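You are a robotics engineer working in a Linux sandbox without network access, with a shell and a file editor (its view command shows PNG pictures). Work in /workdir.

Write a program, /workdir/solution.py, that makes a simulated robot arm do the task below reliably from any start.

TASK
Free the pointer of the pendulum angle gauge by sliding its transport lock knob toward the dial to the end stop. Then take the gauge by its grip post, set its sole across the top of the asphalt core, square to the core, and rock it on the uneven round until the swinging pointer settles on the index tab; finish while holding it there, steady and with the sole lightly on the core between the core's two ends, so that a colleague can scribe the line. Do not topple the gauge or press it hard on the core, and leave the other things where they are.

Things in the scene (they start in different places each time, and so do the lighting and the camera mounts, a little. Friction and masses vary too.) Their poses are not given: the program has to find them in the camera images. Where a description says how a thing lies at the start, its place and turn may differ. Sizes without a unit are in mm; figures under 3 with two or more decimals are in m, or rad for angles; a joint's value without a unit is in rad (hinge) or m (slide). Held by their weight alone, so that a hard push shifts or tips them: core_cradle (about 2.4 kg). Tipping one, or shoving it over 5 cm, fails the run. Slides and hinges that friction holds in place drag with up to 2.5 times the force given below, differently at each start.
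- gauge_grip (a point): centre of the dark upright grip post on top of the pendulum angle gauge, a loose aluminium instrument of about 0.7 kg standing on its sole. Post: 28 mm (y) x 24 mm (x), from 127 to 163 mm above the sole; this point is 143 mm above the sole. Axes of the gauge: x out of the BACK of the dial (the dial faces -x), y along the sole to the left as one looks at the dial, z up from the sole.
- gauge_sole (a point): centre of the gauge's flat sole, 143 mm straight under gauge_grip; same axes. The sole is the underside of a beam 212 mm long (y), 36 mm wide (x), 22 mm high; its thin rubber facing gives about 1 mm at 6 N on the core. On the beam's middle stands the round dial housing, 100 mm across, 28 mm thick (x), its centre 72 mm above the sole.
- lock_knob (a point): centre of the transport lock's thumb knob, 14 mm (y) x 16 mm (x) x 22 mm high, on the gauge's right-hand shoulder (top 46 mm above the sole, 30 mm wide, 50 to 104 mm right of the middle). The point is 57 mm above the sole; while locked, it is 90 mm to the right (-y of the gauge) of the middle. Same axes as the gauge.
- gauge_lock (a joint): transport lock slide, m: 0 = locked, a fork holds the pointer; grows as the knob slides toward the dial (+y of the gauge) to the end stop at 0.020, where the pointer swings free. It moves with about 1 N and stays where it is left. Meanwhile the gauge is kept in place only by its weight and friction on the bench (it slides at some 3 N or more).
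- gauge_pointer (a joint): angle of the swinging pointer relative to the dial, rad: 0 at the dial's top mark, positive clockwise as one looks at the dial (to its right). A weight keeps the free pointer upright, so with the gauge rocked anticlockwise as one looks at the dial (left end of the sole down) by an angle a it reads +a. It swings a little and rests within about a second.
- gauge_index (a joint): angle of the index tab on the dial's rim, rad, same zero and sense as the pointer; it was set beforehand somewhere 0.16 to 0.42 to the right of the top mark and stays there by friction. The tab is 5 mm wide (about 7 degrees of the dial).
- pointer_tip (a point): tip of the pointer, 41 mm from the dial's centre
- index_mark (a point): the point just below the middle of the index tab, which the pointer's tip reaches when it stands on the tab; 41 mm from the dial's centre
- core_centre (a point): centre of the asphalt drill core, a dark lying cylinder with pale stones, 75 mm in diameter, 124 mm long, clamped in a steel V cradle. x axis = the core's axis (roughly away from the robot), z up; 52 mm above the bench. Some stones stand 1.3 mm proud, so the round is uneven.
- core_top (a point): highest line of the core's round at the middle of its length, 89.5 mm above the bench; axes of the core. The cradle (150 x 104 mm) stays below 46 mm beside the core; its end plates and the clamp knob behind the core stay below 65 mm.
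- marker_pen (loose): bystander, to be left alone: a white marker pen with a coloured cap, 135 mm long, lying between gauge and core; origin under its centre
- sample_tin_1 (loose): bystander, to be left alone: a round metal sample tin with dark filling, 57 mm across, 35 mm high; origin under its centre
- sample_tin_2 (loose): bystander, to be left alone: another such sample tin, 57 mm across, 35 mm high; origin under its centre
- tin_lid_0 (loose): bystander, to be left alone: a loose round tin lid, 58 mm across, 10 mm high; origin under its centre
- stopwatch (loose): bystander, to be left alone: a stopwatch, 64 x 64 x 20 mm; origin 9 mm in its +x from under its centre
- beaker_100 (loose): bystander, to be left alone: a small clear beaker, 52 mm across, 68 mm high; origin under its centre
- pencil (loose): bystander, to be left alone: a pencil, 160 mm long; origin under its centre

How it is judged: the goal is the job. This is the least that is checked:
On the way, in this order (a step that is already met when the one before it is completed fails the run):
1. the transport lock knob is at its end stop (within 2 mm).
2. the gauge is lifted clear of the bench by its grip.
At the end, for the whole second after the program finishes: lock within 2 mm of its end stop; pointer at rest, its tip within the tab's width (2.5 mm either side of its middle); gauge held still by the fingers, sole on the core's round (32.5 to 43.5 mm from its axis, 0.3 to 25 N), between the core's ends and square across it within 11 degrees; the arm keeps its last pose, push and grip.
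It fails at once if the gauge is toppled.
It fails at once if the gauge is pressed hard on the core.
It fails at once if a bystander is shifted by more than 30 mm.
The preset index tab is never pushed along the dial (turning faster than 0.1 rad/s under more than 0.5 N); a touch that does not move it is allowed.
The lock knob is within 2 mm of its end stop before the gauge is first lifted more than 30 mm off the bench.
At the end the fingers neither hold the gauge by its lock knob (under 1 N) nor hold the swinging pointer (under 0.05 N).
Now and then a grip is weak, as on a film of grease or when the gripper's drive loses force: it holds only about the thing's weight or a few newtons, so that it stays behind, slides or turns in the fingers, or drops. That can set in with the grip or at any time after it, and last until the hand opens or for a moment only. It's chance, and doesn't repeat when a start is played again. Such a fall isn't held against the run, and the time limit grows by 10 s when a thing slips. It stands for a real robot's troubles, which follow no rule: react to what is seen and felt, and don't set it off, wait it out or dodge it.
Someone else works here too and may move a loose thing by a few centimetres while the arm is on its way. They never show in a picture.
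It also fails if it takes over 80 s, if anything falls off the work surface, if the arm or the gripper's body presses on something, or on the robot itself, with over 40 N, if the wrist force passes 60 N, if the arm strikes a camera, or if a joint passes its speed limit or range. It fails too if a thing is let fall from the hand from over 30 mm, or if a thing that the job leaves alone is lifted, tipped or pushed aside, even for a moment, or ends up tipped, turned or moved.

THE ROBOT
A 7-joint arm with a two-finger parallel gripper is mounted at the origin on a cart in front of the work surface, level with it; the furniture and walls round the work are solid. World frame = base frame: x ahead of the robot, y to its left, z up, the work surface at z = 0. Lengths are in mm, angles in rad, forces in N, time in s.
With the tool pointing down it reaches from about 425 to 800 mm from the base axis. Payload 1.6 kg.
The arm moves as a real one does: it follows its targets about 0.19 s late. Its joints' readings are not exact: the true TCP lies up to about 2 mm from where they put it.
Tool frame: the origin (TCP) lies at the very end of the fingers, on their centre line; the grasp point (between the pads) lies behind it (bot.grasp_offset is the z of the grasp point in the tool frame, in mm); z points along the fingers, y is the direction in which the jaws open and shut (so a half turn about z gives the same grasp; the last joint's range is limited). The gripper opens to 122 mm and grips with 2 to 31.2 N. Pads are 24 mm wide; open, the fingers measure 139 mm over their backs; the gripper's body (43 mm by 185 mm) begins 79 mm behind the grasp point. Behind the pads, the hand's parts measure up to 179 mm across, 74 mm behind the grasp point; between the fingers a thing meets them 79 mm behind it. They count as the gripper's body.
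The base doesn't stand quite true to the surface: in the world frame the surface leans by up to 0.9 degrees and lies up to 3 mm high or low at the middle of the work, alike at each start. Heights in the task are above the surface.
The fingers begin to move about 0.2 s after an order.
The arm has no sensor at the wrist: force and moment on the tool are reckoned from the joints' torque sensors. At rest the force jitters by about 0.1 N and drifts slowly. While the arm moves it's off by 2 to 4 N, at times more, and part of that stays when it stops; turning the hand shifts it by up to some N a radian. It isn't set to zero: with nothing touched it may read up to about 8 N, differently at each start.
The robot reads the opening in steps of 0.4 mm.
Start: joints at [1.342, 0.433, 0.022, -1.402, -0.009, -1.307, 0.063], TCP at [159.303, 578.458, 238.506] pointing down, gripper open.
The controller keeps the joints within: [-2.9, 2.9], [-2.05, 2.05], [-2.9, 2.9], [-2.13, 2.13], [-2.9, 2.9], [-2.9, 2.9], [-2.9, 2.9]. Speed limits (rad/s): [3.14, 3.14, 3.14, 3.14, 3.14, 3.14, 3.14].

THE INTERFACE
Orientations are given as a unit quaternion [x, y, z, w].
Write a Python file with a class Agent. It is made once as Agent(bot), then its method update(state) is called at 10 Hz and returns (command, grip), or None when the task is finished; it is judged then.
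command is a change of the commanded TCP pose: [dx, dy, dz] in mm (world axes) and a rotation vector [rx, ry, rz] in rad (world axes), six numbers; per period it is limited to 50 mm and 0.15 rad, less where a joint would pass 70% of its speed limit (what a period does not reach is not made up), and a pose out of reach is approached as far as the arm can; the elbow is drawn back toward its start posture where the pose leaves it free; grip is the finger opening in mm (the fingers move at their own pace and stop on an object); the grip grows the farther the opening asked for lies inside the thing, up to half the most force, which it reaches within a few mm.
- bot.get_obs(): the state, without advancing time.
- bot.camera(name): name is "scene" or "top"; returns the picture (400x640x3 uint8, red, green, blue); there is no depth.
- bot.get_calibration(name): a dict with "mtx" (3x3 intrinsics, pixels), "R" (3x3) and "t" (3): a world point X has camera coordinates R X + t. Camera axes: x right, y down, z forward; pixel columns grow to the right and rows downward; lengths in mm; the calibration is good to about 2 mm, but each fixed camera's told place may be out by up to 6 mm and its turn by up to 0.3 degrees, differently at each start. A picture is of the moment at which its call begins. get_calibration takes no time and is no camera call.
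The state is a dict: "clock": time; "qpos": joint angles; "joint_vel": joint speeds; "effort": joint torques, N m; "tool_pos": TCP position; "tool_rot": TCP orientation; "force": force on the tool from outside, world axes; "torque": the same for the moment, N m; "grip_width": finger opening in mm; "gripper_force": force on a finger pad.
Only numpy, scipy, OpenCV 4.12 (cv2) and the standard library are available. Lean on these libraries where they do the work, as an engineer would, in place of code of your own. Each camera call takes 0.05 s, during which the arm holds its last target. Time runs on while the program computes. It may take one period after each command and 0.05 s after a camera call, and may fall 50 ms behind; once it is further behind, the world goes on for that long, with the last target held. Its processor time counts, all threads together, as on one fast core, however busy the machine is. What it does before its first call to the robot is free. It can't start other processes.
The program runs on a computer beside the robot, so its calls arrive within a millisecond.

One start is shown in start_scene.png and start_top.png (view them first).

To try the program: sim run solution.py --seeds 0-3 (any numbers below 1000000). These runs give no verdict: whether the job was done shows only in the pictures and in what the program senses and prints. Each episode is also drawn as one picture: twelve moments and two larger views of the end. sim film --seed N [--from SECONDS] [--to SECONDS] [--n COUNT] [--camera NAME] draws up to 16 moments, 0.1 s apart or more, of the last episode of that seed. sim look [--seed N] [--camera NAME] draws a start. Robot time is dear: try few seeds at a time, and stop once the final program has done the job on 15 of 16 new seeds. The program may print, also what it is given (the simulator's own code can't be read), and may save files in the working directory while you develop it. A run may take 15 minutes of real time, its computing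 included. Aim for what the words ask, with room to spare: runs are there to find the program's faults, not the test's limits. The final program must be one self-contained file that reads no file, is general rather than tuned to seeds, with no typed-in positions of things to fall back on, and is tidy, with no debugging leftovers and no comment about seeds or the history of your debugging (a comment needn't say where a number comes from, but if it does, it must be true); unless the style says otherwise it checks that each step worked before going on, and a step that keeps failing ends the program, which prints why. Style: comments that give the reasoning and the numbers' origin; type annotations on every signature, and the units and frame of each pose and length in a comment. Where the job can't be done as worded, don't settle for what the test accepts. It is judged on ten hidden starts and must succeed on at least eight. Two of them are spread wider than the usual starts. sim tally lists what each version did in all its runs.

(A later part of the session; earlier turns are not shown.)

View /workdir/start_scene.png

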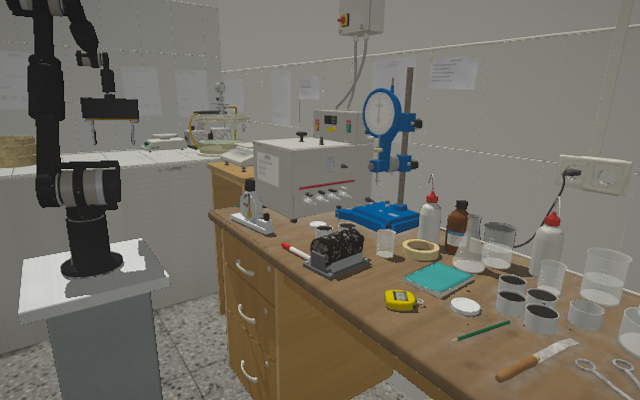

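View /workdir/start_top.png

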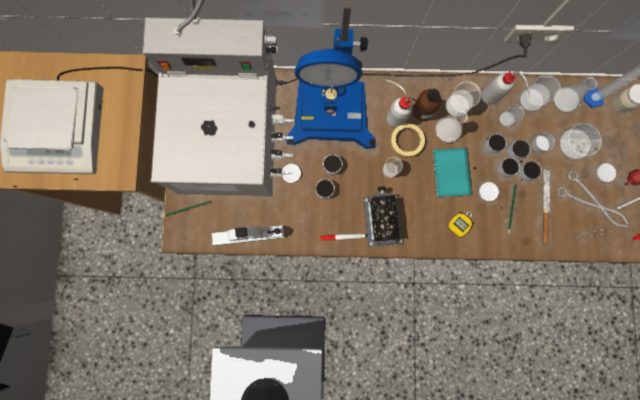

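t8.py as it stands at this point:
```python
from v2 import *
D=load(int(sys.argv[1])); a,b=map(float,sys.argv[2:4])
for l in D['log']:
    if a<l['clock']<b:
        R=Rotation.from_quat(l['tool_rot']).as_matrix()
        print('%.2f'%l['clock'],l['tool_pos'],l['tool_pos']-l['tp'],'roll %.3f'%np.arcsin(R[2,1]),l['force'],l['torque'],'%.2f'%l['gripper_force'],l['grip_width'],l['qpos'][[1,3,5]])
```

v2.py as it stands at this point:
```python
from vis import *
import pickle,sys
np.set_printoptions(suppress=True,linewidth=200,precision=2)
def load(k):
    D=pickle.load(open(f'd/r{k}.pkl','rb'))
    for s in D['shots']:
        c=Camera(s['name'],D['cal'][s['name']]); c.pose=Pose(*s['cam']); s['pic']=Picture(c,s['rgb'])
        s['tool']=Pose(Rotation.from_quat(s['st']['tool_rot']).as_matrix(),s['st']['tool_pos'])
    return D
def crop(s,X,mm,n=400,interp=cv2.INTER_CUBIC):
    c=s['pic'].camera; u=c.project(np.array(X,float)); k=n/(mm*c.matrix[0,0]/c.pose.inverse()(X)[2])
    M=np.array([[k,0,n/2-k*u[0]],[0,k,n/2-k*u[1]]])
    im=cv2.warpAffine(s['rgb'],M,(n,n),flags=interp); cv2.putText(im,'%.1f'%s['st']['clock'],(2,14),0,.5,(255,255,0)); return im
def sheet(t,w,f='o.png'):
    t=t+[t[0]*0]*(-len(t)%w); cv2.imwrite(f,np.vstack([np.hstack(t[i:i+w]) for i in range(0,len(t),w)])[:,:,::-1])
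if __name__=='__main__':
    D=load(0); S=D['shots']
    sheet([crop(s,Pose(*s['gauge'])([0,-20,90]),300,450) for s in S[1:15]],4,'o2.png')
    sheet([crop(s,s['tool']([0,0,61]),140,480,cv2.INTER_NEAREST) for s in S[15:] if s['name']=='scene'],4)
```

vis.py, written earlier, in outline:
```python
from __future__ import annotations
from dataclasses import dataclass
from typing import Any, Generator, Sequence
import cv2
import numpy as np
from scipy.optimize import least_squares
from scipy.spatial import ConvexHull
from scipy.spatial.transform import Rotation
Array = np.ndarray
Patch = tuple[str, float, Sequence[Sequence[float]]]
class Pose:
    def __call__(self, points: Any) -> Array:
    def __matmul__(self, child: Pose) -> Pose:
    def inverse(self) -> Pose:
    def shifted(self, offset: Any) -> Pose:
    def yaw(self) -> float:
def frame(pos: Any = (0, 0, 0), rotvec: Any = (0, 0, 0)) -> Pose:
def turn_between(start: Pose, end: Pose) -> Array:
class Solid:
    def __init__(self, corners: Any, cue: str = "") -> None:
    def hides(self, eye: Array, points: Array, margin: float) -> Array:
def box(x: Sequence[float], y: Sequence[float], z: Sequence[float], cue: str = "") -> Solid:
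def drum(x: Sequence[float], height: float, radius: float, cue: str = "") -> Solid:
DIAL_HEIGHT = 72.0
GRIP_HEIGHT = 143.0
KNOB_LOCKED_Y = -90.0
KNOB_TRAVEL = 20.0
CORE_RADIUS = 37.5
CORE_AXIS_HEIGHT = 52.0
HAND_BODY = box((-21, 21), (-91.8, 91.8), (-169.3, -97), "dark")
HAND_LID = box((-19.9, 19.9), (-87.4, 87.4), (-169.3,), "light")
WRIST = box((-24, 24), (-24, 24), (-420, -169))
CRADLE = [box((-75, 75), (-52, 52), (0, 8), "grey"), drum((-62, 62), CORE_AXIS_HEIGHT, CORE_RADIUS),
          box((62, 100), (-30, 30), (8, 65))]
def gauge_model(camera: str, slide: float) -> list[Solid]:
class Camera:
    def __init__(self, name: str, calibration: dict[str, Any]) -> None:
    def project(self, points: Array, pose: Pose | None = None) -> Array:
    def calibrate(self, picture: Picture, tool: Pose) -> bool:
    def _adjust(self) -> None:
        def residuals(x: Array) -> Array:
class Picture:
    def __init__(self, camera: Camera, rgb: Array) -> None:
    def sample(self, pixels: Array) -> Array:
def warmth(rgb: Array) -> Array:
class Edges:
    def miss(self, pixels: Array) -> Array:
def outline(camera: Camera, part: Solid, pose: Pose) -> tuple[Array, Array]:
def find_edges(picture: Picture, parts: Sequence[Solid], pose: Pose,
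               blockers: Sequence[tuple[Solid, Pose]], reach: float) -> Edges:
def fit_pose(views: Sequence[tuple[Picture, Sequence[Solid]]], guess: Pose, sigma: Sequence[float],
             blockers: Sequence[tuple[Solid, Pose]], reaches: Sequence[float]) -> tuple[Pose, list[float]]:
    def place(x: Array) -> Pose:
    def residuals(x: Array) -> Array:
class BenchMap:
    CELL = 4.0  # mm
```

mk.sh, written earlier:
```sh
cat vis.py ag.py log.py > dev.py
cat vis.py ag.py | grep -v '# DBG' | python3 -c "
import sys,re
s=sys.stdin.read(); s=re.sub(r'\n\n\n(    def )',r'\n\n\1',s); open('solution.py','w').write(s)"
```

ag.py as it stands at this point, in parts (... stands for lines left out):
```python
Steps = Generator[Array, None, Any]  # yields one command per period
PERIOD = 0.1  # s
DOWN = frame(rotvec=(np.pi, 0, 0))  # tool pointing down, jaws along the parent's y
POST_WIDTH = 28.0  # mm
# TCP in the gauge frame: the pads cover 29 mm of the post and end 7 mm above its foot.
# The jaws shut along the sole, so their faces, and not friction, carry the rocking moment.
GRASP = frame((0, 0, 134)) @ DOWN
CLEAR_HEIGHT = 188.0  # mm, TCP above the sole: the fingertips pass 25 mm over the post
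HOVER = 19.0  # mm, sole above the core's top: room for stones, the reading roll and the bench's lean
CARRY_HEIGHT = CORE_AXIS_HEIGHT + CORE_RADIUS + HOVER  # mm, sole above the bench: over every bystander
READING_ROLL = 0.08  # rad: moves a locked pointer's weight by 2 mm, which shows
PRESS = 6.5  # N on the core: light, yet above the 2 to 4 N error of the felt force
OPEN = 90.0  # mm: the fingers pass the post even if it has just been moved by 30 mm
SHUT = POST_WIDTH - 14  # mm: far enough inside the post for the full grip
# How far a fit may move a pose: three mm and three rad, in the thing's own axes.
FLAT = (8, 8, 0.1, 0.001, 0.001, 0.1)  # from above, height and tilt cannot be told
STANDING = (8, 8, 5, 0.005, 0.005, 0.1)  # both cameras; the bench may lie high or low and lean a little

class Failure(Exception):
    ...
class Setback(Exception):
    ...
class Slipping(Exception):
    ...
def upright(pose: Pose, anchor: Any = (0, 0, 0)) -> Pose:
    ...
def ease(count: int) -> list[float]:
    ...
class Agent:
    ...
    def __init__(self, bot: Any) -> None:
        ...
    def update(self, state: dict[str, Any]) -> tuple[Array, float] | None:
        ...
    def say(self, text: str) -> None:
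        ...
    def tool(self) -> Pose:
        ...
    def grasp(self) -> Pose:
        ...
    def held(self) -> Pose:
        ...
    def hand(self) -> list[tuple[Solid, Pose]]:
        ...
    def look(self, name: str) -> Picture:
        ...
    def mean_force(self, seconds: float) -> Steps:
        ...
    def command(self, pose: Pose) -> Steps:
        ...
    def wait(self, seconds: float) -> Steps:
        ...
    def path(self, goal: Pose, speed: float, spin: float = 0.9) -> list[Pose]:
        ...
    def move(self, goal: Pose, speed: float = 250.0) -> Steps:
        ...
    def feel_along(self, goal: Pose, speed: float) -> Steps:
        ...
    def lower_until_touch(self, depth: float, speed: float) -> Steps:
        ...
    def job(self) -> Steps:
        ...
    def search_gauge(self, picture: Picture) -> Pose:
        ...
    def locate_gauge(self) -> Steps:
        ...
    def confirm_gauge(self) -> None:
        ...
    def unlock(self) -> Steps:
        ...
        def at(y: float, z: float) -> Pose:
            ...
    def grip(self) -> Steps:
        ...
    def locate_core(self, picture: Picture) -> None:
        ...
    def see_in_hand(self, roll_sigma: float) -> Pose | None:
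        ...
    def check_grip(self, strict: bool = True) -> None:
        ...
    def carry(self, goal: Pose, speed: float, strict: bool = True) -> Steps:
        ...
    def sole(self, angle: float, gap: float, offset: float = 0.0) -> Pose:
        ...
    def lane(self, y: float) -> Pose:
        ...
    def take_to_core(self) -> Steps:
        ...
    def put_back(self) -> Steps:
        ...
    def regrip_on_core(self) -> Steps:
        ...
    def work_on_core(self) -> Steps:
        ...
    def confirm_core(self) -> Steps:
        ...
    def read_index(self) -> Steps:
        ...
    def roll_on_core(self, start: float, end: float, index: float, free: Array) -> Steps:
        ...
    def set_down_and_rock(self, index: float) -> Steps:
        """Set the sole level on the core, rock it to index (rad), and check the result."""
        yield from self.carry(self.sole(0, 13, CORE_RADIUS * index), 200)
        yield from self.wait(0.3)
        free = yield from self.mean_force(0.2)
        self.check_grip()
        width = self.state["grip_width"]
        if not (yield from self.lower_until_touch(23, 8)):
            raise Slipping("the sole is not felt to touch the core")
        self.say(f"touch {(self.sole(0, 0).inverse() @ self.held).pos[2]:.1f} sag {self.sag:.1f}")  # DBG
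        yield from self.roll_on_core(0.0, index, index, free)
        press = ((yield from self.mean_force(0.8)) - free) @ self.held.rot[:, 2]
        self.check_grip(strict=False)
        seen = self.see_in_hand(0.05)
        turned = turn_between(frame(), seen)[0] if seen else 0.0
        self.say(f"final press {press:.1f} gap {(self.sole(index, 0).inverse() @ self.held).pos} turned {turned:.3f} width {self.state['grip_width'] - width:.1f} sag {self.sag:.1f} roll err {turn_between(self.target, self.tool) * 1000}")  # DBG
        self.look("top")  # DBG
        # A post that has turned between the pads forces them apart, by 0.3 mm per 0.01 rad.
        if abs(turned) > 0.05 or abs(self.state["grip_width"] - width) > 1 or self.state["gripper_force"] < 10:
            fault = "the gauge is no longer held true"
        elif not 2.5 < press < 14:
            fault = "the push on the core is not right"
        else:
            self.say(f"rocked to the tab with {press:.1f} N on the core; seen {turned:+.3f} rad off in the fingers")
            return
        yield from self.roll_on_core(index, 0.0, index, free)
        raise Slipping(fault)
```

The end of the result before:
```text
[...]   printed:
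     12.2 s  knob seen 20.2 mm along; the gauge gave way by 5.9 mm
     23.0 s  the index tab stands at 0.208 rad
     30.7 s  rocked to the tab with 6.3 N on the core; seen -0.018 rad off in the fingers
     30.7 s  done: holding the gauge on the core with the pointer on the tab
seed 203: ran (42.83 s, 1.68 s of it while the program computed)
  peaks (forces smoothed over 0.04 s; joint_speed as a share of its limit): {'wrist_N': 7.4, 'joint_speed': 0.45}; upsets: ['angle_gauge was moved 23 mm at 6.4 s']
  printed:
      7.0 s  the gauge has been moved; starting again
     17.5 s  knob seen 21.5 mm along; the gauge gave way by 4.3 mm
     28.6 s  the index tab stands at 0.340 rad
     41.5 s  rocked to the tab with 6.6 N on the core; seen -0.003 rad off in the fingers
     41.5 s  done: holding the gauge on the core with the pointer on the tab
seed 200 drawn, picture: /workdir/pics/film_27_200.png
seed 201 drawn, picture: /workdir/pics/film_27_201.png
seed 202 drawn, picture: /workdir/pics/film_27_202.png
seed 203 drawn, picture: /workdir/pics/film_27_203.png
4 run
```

```bash
cd /workdir; cat > ends.py <<'E'
import cv2,glob,sys,numpy as np,os
T=[]
for s in sys.argv[1:]:
    f=max(glob.glob(f'pics/film_*_{s}.png'),key=os.path.getmtime); im=cv2.imread(f)
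    t=np.hstack([im[800:990,170:450],im[820:1010,820:1030]]); t=cv2.resize(t,None,fx=2,fy=2,interpolation=cv2.INTER_CUBIC)
    t=(255*(t/255.)**.75).astype(np.uint8); cv2.putText(t,s,(4,20),0,.7,(0,255,255),2); T.append(t)
cv2.imwrite('o.png',np.vstack([np.hstack(T[i:i+2]) for i in range(0,len(T),2)]))
E
python3 ends.py 200 201 202 203; sim run dev.py --seeds 203 | grep -v "   match \|   dial"; python3 t8.py 13 30.5 42 | cut -c1-100 | awk 'NR%2'
```

View /workdir/o.png

```text
seed 203: ran (42.97 s, 1.67 s of it while the program computed)
  peaks (forces smoothed over 0.04 s; joint_speed as a share of its limit): {'wrist_N': 7.4, 'joint_speed': 0.45}; upsets: ['angle_gauge was moved 23 mm at 6.4 s']
  printed:
      0.0 s  score 0.97 0.97
      4.1 s  score 0.98 0.98
      4.1 s  gauge [527.99  19.45   2.17] [ -11.31    5.08 -261.85] [0.98 0.82] slide 1.0 cal True
      4.1 s  outward 0.00
      7.0 s  the gauge has been moved; starting again
      9.2 s  score 0.96 0.98
      9.2 s  gauge [516.94  39.69  -0.28] [  -8.31    9.35 -262.9 ] [0.99 0.85] slide -0.2 cal True
      9.2 s  outward 0.00
     17.5 s  score 0.98 0.98
     17.5 s  gauge [518.29  44.01  -0.96] [  -7.4     6.21 -261.75] [0.99 0.81] slide 21.3 cal True
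     17.5 s  knob seen 21.3 mm along; the gauge gave way by 4.5 mm
     17.5 s  core [ 573.06 -311.42   -0.96] -0.156 0.93 1.00 seat 0
     22.2 s  weight 8.2 sag 0.0 gf 15.5
     28.6 s  readings [[ -7.73  -2.67  -5.27   9.35  10.24]
     [337.37 342.24 339.55 347.59 343.76]]
     28.6 s  the index tab stands at 0.342 rad
     32.6 s  touch 2.9 sag 0.2
     41.6 s  final press 6.4 gap [-0.91  0.16  2.86] turned -0.005 width 0.0 sag 0.0 roll err [ 0.58  0.99 -0.05]
     41.6 s  rocked to the tab with 6.4 N on the core; seen -0.005 rad off in the fingers
     41.6 s  done: holding the gauge on the core with the pointer on the tab
    saved 13
seed 203 drawn, picture: /workdir/pics/film_28_203.png
1 run
30.52 [ 572.19 -297.45  240.07] [-2.86  1.29  4.53] roll 0.004 [-2.44  5.09 -6.02] [-0.72 -0.36  0.3
30.77 [ 573.75 -297.94  237.15] [-1.31  0.8   1.62] roll 0.001 [-1.73  5.17 -5.06] [-0.61 -0.29  0.2
30.97 [ 574.28 -298.28  235.84] [-0.77  0.47  0.3 ] roll 0.001 [-1.59  6.24 -4.3 ] [-0.75 -0.31  0.3
31.22 [ 574.78 -298.8   235.31] [-0.28 -0.06  1.37] roll 0.000 [-1.28  6.87 -4.51] [-0.88 -0.22  0.3
31.42 [ 575.53 -299.55  234.98] [ 0.47 -0.8   2.64] roll 0.000 [-1.45  6.36 -5.32] [-0.88 -0.25  0.3
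31.62 [ 575.82 -299.78  233.23] [ 0.77 -1.03  2.49] roll 0.001 [-1.39  5.99 -4.18] [-0.75 -0.28  0.2
31.82 [ 574.93 -299.34  230.36] [-0.12 -0.59  1.22] roll -0.000 [-0.76  5.86 -2.97] [-0.61 -0.26  0.
32.02 [ 574.53 -299.09  228.22] [-0.53 -0.34  0.68] roll -0.001 [-0.42  5.69 -3.35] [-0.6  -0.14  0.
32.22 [ 574.41 -299.01  226.41] [-0.64 -0.26  0.48] roll -0.001 [-0.57  5.56 -3.84] [-0.61 -0.15  0.
32.42 [ 574.58 -299.05  225.76] [-0.47 -0.3   1.42] roll -0.000 [-0.64  6.23 -0.77] [-0.54  0.03  0.
32.62 [ 574.55 -299.    225.66] [-0.5  -0.25  0.47] roll 0.000 [-1.38  6.35  0.72] [-0.45  0.09  0.2
32.82 [ 574.47 -298.98  225.65] [-0.59 -0.24  0.42] roll 0.000 [-1.    6.39  1.1 ] [-0.44  0.11  0.1
33.02 [ 574.45 -298.98  225.63] [-0.62 -0.36  0.37] roll 0.000 [-1.22  6.41  1.48] [-0.42  0.09  0.2
33.22 [ 574.46 -298.91  225.61] [-0.76 -1.19  0.39] roll 0.001 [-1.11  6.32  1.8 ] [-0.39  0.1   0.1
33.42 [ 574.4  -298.53  225.55] [-1.08 -2.49  0.4 ] roll 0.004 [-1.02  6.43  2.36] [-0.16  0.04  0.1
33.62 [ 574.86 -296.83  225.41] [-0.99 -3.15  0.62] roll 0.016 [-0.03  5.    2.  ] [-0.26  0.33  0.0
33.82 [ 575.19 -295.    225.22] [-1.12 -4.24  0.73] roll 0.030 [-1.79  4.33  2.35] [-0.15  0.12  0.1
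34.02 [ 575.6  -292.32  224.91] [-1.24 -4.92  0.88] roll 0.051 [-1.57  4.23  2.52] [-0.12  0.11  0.1
34.22 [ 576.11 -289.06  224.5 ] [-1.31 -5.34  1.22] roll 0.075 [-2.31  4.18  1.96] [-0.25  0.    0.2
34.42 [ 576.67 -285.5   223.94] [-1.36 -5.69  1.2 ] roll 0.102 [-1.98  5.27  2.73] [-0.48  0.06  0.2
34.62 [ 577.24 -281.72  223.26] [-1.43 -5.94  1.07] roll 0.131 [-1.17  5.02  3.96] [-0.37  0.12  0.1
34.82 [ 577.8  -277.84  222.47] [-1.49 -6.    1.39] roll 0.160 [-1.63  3.85  3.51] [-0.29  0.02  0.2
35.02 [ 578.37 -273.91  221.57] [-1.53 -5.94  1.4 ] roll 0.190 [-0.81  4.89  3.83] [-0.45  0.14  0.1
35.22 [ 578.89 -270.08  220.6 ] [-1.57 -5.7   1.43] roll 0.220 [-1.62  4.27  4.19] [-0.36  0.04  0.2
35.42 [ 579.43 -266.36  219.58] [-1.55 -5.28  1.27] roll 0.248 [-1.72  4.44  4.77] [-0.37  0.02  0.2
35.62 [ 579.83 -262.91  218.58] [-1.57 -4.5   1.59] roll 0.273 [-2.25  5.29  2.9 ] [-0.65 -0.05  0.3
35.82 [ 580.06 -258.89  217.28] [-1.67 -2.57  1.55] roll 0.294 [-2.    4.81  1.41] [-0.37  0.06  0.2
36.02 [ 580.25 -256.11  216.37] [-1.71 -1.28  1.49] roll 0.312 [-2.26  4.57  0.56] [0.02 0.02 0.2 ] 
36.22 [ 580.44 -254.37  215.89] [-1.62 -0.11  2.06] roll 0.326 [-2.16  4.23 -2.54] [0.11 0.07 0.18] 
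36.42 [ 581.05 -253.32  215.37] [-1.05  0.66  1.12] roll 0.337 [-2.88  5.75  0.  ] [0.25 0.26 0.12] 
36.62 [ 581.78 -252.98  215.18] [-0.33  0.93  0.74] roll 0.342 [-2.92  6.12  1.14] [0.08 0.36 0.08] 
36.82 [ 581.89 -252.83  215.06] [-0.22  1.02  0.45] roll 0.343 [-3.19  6.65  2.13] [-0.01  0.45  0.0
37.02 [ 581.95 -252.76  215.02] [-0.17  1.04  0.24] roll 0.344 [-3.2   6.6   2.95] [0.   0.45 0.05] 
37.22 [ 581.99 -252.7   214.98] [-0.14  1.08  0.16] roll 0.344 [-3.25  6.45  3.25] [-0.08  0.46  0.0
37.42 [ 581.93 -252.76  214.98] [-0.2   0.96 -0.  ] roll 0.343 [-3.45  6.58  3.92] [-0.13  0.41  0.1
37.62 [ 581.87 -252.91  215.  ] [-0.28  0.73 -0.22] roll 0.342 [-3.44  7.06  4.77] [-0.11  0.4   0.1
37.82 [ 581.8  -253.02  215.02] [-0.36  0.55 -0.4 ] roll 0.342 [-3.43  7.73  5.22] [-0.08  0.38  0.1
38.02 [ 581.72 -253.09  215.04] [-0.44  0.43 -0.53] roll 0.341 [-3.08  8.28  5.37] [-0.    0.36  0.1
38.22 [ 581.67 -253.09  215.02] [-0.51  0.38 -0.67] roll 0.341 [-2.59  8.44  5.54] [-0.06  0.28  0.1
38.42 [ 581.63 -253.11  215.03] [-0.55  0.32 -0.79] roll 0.341 [-2.36  8.82  5.59] [-0.03  0.26  0.1
38.62 [ 581.59 -253.15  215.04] [-0.6   0.25 -0.89] roll 0.341 [-2.41  8.81  5.68] [-0.02  0.19  0.2
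38.82 [ 581.58 -253.19  215.06] [-0.61  0.21 -0.86] roll 0.341 [-2.57  8.95  5.2 ] [-0.    0.16  0.2
39.02 [ 581.52 -253.27  215.11] [-0.66  0.16 -0.73] roll 0.340 [-2.27  8.94  4.43] [0.09 0.04 0.25] 
39.22 [ 581.55 -253.33  215.13] [-0.64  0.05 -0.83] roll 0.340 [-1.98  9.15  4.57] [0.2  0.05 0.23] 
39.42 [ 581.5  -253.4   215.16] [-0.69 -0.02 -0.8 ] roll 0.340 [-1.88  9.57  4.12] [ 0.26 -0.01  0.2
39.62 [ 581.46 -253.43  215.19] [-0.73 -0.05 -0.77] roll 0.340 [-1.78  9.73  3.75] [ 0.32 -0.09  0.3
39.82 [ 581.46 -253.34  215.18] [-0.72  0.11 -0.6 ] roll 0.341 [-1.71  9.07  2.92] [ 0.36 -0.11  0.3
40.02 [ 581.45 -253.32  215.18] [-0.73  0.14 -0.57] roll 0.341 [-1.54  9.09  2.68] [ 0.42 -0.12  0.2
40.22 [ 581.43 -253.36  215.2 ] [-0.75  0.1  -0.56] roll 0.342 [-1.44  8.92  2.68] [ 0.49 -0.14  0.2
40.42 [ 581.41 -253.39  215.22] [-0.77  0.08 -0.48] roll 0.342 [-1.25  9.32  2.18] [ 0.41 -0.12  0.2
40.62 [ 581.4  -253.37  215.21] [-0.77  0.1  -0.49] roll 0.342 [-0.86  9.35  2.11] [ 0.46 -0.09  0.2
40.82 [ 581.4  -253.36  215.21] [-0.77  0.11 -0.48] roll 0.342 [-1.06  9.29  1.84] [ 0.49 -0.11  0.2
41.02 [ 581.43 -253.39  215.23] [-0.75  0.08 -0.46] roll 0.342 [-1.29  9.56  1.73] [ 0.57 -0.13  0.2
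41.22 [ 581.42 -253.41  215.24] [-0.76  0.06 -0.46] roll 0.342 [-1.26  9.73  1.64] [ 0.58 -0.16  0.3
41.42 [ 581.4  -253.43  215.25] [-0.77  0.04 -0.45] roll 0.342 [-1.39  9.96  1.58] [ 0.6  -0.18  0.3
```

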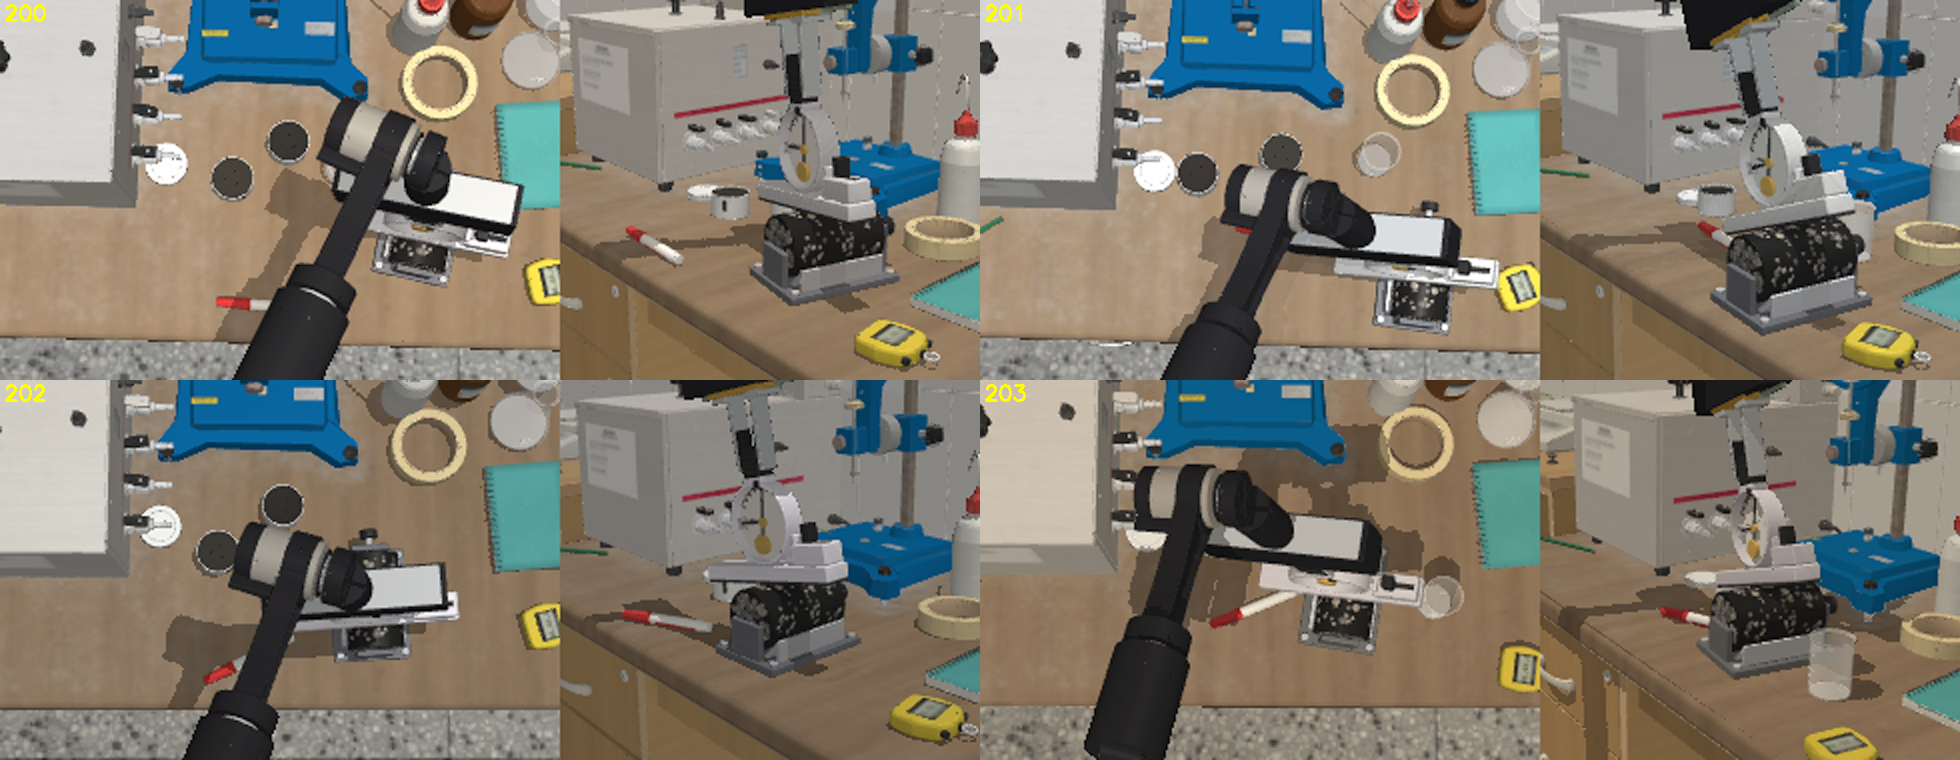

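```bash
cd /workdir; python3 - <<'E'
s=open('ag.py').read()
s=s.replace("PRESS = 6.5  # N on the core: light, yet above the 2 to 4 N error of the felt force","PRESS = 8.0  # N on the core: about the gauge's own weight, and twice the error of the felt force")
s=s.replace('''        yield from self.roll_on_core(0.0, index, index, free)
        press = ((yield from self.mean_force(0.8)) - free) @ self.held.rot[:, 2]
''','''        for start in (0.0, index):  # the second pass only mends a push that drifts once the arm holds still
            yield from self.roll_on_core(start, index, index, free)
            yield from self.wait(0.5)
            press = ((yield from self.mean_force(0.4)) - free) @ self.held.rot[:, 2]
            if abs(press - PRESS) < 2.5:
                break
''').replace("elif not 2.5 < press < 14:","elif abs(press - PRESS) > 4.5:")
open('ag.py','w').write(s)
E
sh mk.sh; (cat vis.py ag.py; cat <<'E'

_B0 = Agent
class Agent(_B0):
    def job(self):
        yield from super().job()
        f = yield from self.mean_force(0.2); self.say(f"force at end {f}")
        yield from self.wait(0.8); f = yield from self.mean_force(0.2); self.say(f"force 1 s later {f}")
        yield from self.move(self.target.shifted((0, 0, 70)), 80)
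        yield from self.wait(0.6); f = yield from self.mean_force(0.4); self.say(f"force in the air {f}")
        p = np.array([300., -600, 320]); d = p - self.cameras['scene'].pose.pos
        yield from self.move(Pose(frame(rotvec=(0, 0, np.arctan2(d[1], d[0]) + .1 - self.seat.yaw)).rot @ self.target.rot, p))
        yield from self.wait(1.5)
        self.look('scene')
E
cat log.py) > devc.py; sim run devc.py --seeds 200-201 | grep -v "   match \|   dial\|score\|gauge \["; python3 - <<'E'
from v2 import *
sheet([crop(s,s['tool']([0,0,50]),130,600) for s in [load(k)['shots'][-1] for k in (14,15)]],2)
E
```

View /workdir/o.png

```text
seed 200: ran (39.88 s, 1.23 s of it while the program computed)
  peaks (forces smoothed over 0.04 s; joint_speed as a share of its limit): {'wrist_N': 8.96, 'joint_speed': 0.45}
  printed:
      3.9 s  outward 0.00
     12.2 s  knob seen 20.6 mm along; the gauge gave way by 4.2 mm
     12.2 s  core [ 586.52 -389.93   -2.43] -0.195 0.95 1.00 seat -18
     16.9 s  weight 9.8 sag 0.0 gf 15.5
     23.6 s  readings [[  0.41 -12.09  -5.44   2.3    5.28]
     [165.66 171.82 166.61 167.75 168.28]]
     23.6 s  the index tab stands at 0.168 rad
     27.2 s  touch 4.2 sag 0.0
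     31.0 s  final press 8.4 gap [-0.26  0.55  4.41] turned 0.000 width 0.0 sag 0.0 roll err [-0.31  0.49  1.69]
     31.1 s  rocked to the tab with 8.4 N on the core; seen +0.000 rad off in the fingers
     31.3 s  force at end [1.69 3.76 5.4 ]
     32.3 s  force 1 s later [1.77 4.81 5.92]
     34.7 s  force in the air [ 1.41  3.75 -4.48]
     38.5 s  done: holding the gauge on the core with the pointer on the tab
    saved 15
seed 201: ran (42.18 s, 1.38 s of it while the program computed)
  peaks (forces smoothed over 0.04 s; joint_speed as a share of its limit): {'wrist_N': 8.17, 'joint_speed': 0.52}
  printed:
      4.4 s  outward 0.00
     12.8 s  knob seen 20.6 mm along; the gauge gave way by 5.8 mm
     12.8 s  core [ 521.92 -420.85   -3.25] -0.100 0.96 1.00 seat 0
     17.4 s  weight 8.7 sag 0.0 gf 15.5
     23.5 s  readings [[ -5.35  -5.04  -3.38  -4.19  -8.43]
     [400.7  403.35 400.03 404.8  403.6 ]]
     23.5 s  the index tab stands at 0.403 rad
     27.2 s  touch 3.2 sag 0.0
     33.4 s  final press 7.1 gap [-1.04  0.62  3.11] turned 0.017 width 0.0 sag 0.0 roll err [ 1.04  0.18 -0.14]
     33.5 s  rocked to the tab with 7.1 N on the core; seen +0.017 rad off in the fingers
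     33.7 s  force at end [0.16 1.92 0.42]
     34.7 s  force 1 s later [ 0.98  1.65 -0.98]
     37.1 s  force in the air [ 1.74 -0.58 -6.03]
     40.7 s  done: holding the gauge on the core with the pointer on the tab
    saved 14
seed 200 drawn, picture: /workdir/pics/film_30_200.png
seed 201 drawn, picture: /workdir/pics/film_30_201.png
2 run
```

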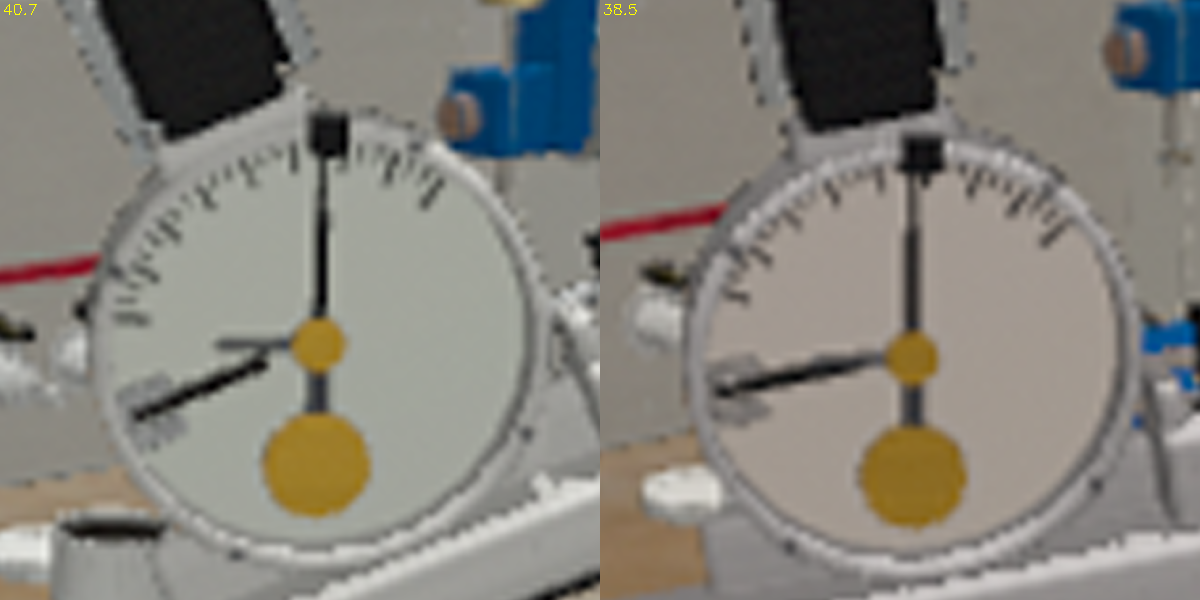

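```bash
cd /workdir; cat > t9.py <<'E'
from v2 import *
import vis
G=(frame((0,0,134))@frame(rotvec=(np.pi,0,0))).inverse()
T=[]
for k in (0,14,15):
    D=load(k); sc=[s for s in D['shots'] if s['name']=='scene' and s['st']['gripper_force']>10 and s['tool'].yaw>.75]
    if k: sc=sc[-4:]
    for s in sc:
        h=s['tool']@G; v=h((-14,0,72))-s['pic'].camera.pose.pos
        r=read_dial(s['pic'],h); roll=-np.arcsin(h.rot[2,1])
        if r: print(k,'dist %.0f skew %.3f roll %.3f ptr %.3f off %.3f idx %.3f'%(np.linalg.norm(v),h.yaw-np.arctan2(v[1],v[0]),roll,r[0],r[1],roll+r[1]))
        if k: T.append(crop(s,h((-14,0,100)),70,420,cv2.INTER_NEAREST))
sheet(T,4)
E
python3 t9.py
```

View /workdir/o.png

```text
   dial [1.41 3.17] [ -0.05 -26.95] [14.41 42.44] 0.11
0 dist 910 skew 0.002 roll 0.000 ptr 0.002 off 0.319 idx 0.320
   dial [-0.08  3.26] [  0.03 -26.8 ] [ 9.9  43.66] 0.1
0 dist 909 skew 0.012 roll 0.100 ptr -0.001 off 0.217 idx 0.317
   dial [-0.69  3.69] [  0.28 -27.13] [ 5.07 43.51] 0.11
0 dist 907 skew 0.018 roll 0.200 ptr -0.010 off 0.106 idx 0.307
   dial [-0.68  3.43] [ -0.11 -26.78] [ 0.43 44.38] 0.12
0 dist 906 skew 0.024 roll 0.300 ptr 0.004 off 0.011 idx 0.311
   dial [-1.2   3.39] [  0.01 -26.92] [-3.5  43.64] 0.12
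0 dist 906 skew 0.031 roll 0.400 ptr -0.000 off -0.076 idx 0.324
   dial [0.36 4.83] [ -0.24 -26.47] [14.32 41.52] 0.18
0 dist 400 skew 0.020 roll -0.002 ptr 0.009 off 0.320 idx 0.318
   dial [-0.37  2.97] [  0.1  -26.42] [ 7.55 43.14] 0.17
0 dist 398 skew 0.045 roll 0.150 ptr -0.004 off 0.163 idx 0.314
   dial [-0.79  2.88] [  0.27 -26.37] [ 0.79 43.61] 0.18
0 dist 399 skew 0.073 roll 0.301 ptr -0.010 off 0.013 idx 0.315
   dial [-1.08  2.75] [  0.03 -26.32] [-4.63 43.11] 0.16
0 dist 397 skew 0.091 roll 0.450 ptr -0.001 off -0.101 idx 0.349
   dial [-0.69  4.83] [  0.02 -26.75] [14.74 42.29] 0.11
14 dist 880 skew -0.010 roll 0.079 ptr -0.001 off 0.326 idx 0.405
   dial [-0.45  4.74] [  0.11 -26.62] [14.14 42.47] 0.12
14 dist 880 skew -0.030 roll 0.079 ptr -0.004 off 0.311 idx 0.390
   dial [-0.04  5.01] [  0.16 -26.88] [14.21 42.03] 0.12
14 dist 881 skew -0.082 roll 0.072 ptr -0.006 off 0.312 idx 0.384
   dial [-2.39  4.49] [  0.19 -26.64] [ 1.1  44.62] 0.16
14 dist 592 skew 0.149 roll 0.403 ptr -0.007 off 0.021 idx 0.424
   dial [-0.24  2.22] [  0.09 -27.3 ] [ 4.63 43.82] 0.09
15 dist 947 skew -0.007 roll 0.080 ptr -0.003 off 0.099 idx 0.179
   dial [0.07 2.27] [ -0.04 -27.13] [ 4.35 43.85] 0.1
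15 dist 947 skew -0.025 roll 0.079 ptr 0.001 off 0.095 idx 0.175
   dial [0.59 2.02] [  0.09 -26.89] [ 3.87 43.62] 0.1
15 dist 947 skew -0.074 roll 0.073 ptr -0.003 off 0.083 idx 0.156
   dial [-1.1   2.61] [  0.19 -26.64] [ 1.94 43.7 ] 0.14
15 dist 607 skew 0.132 roll 0.169 ptr -0.007 off 0.039 idx 0.208
```

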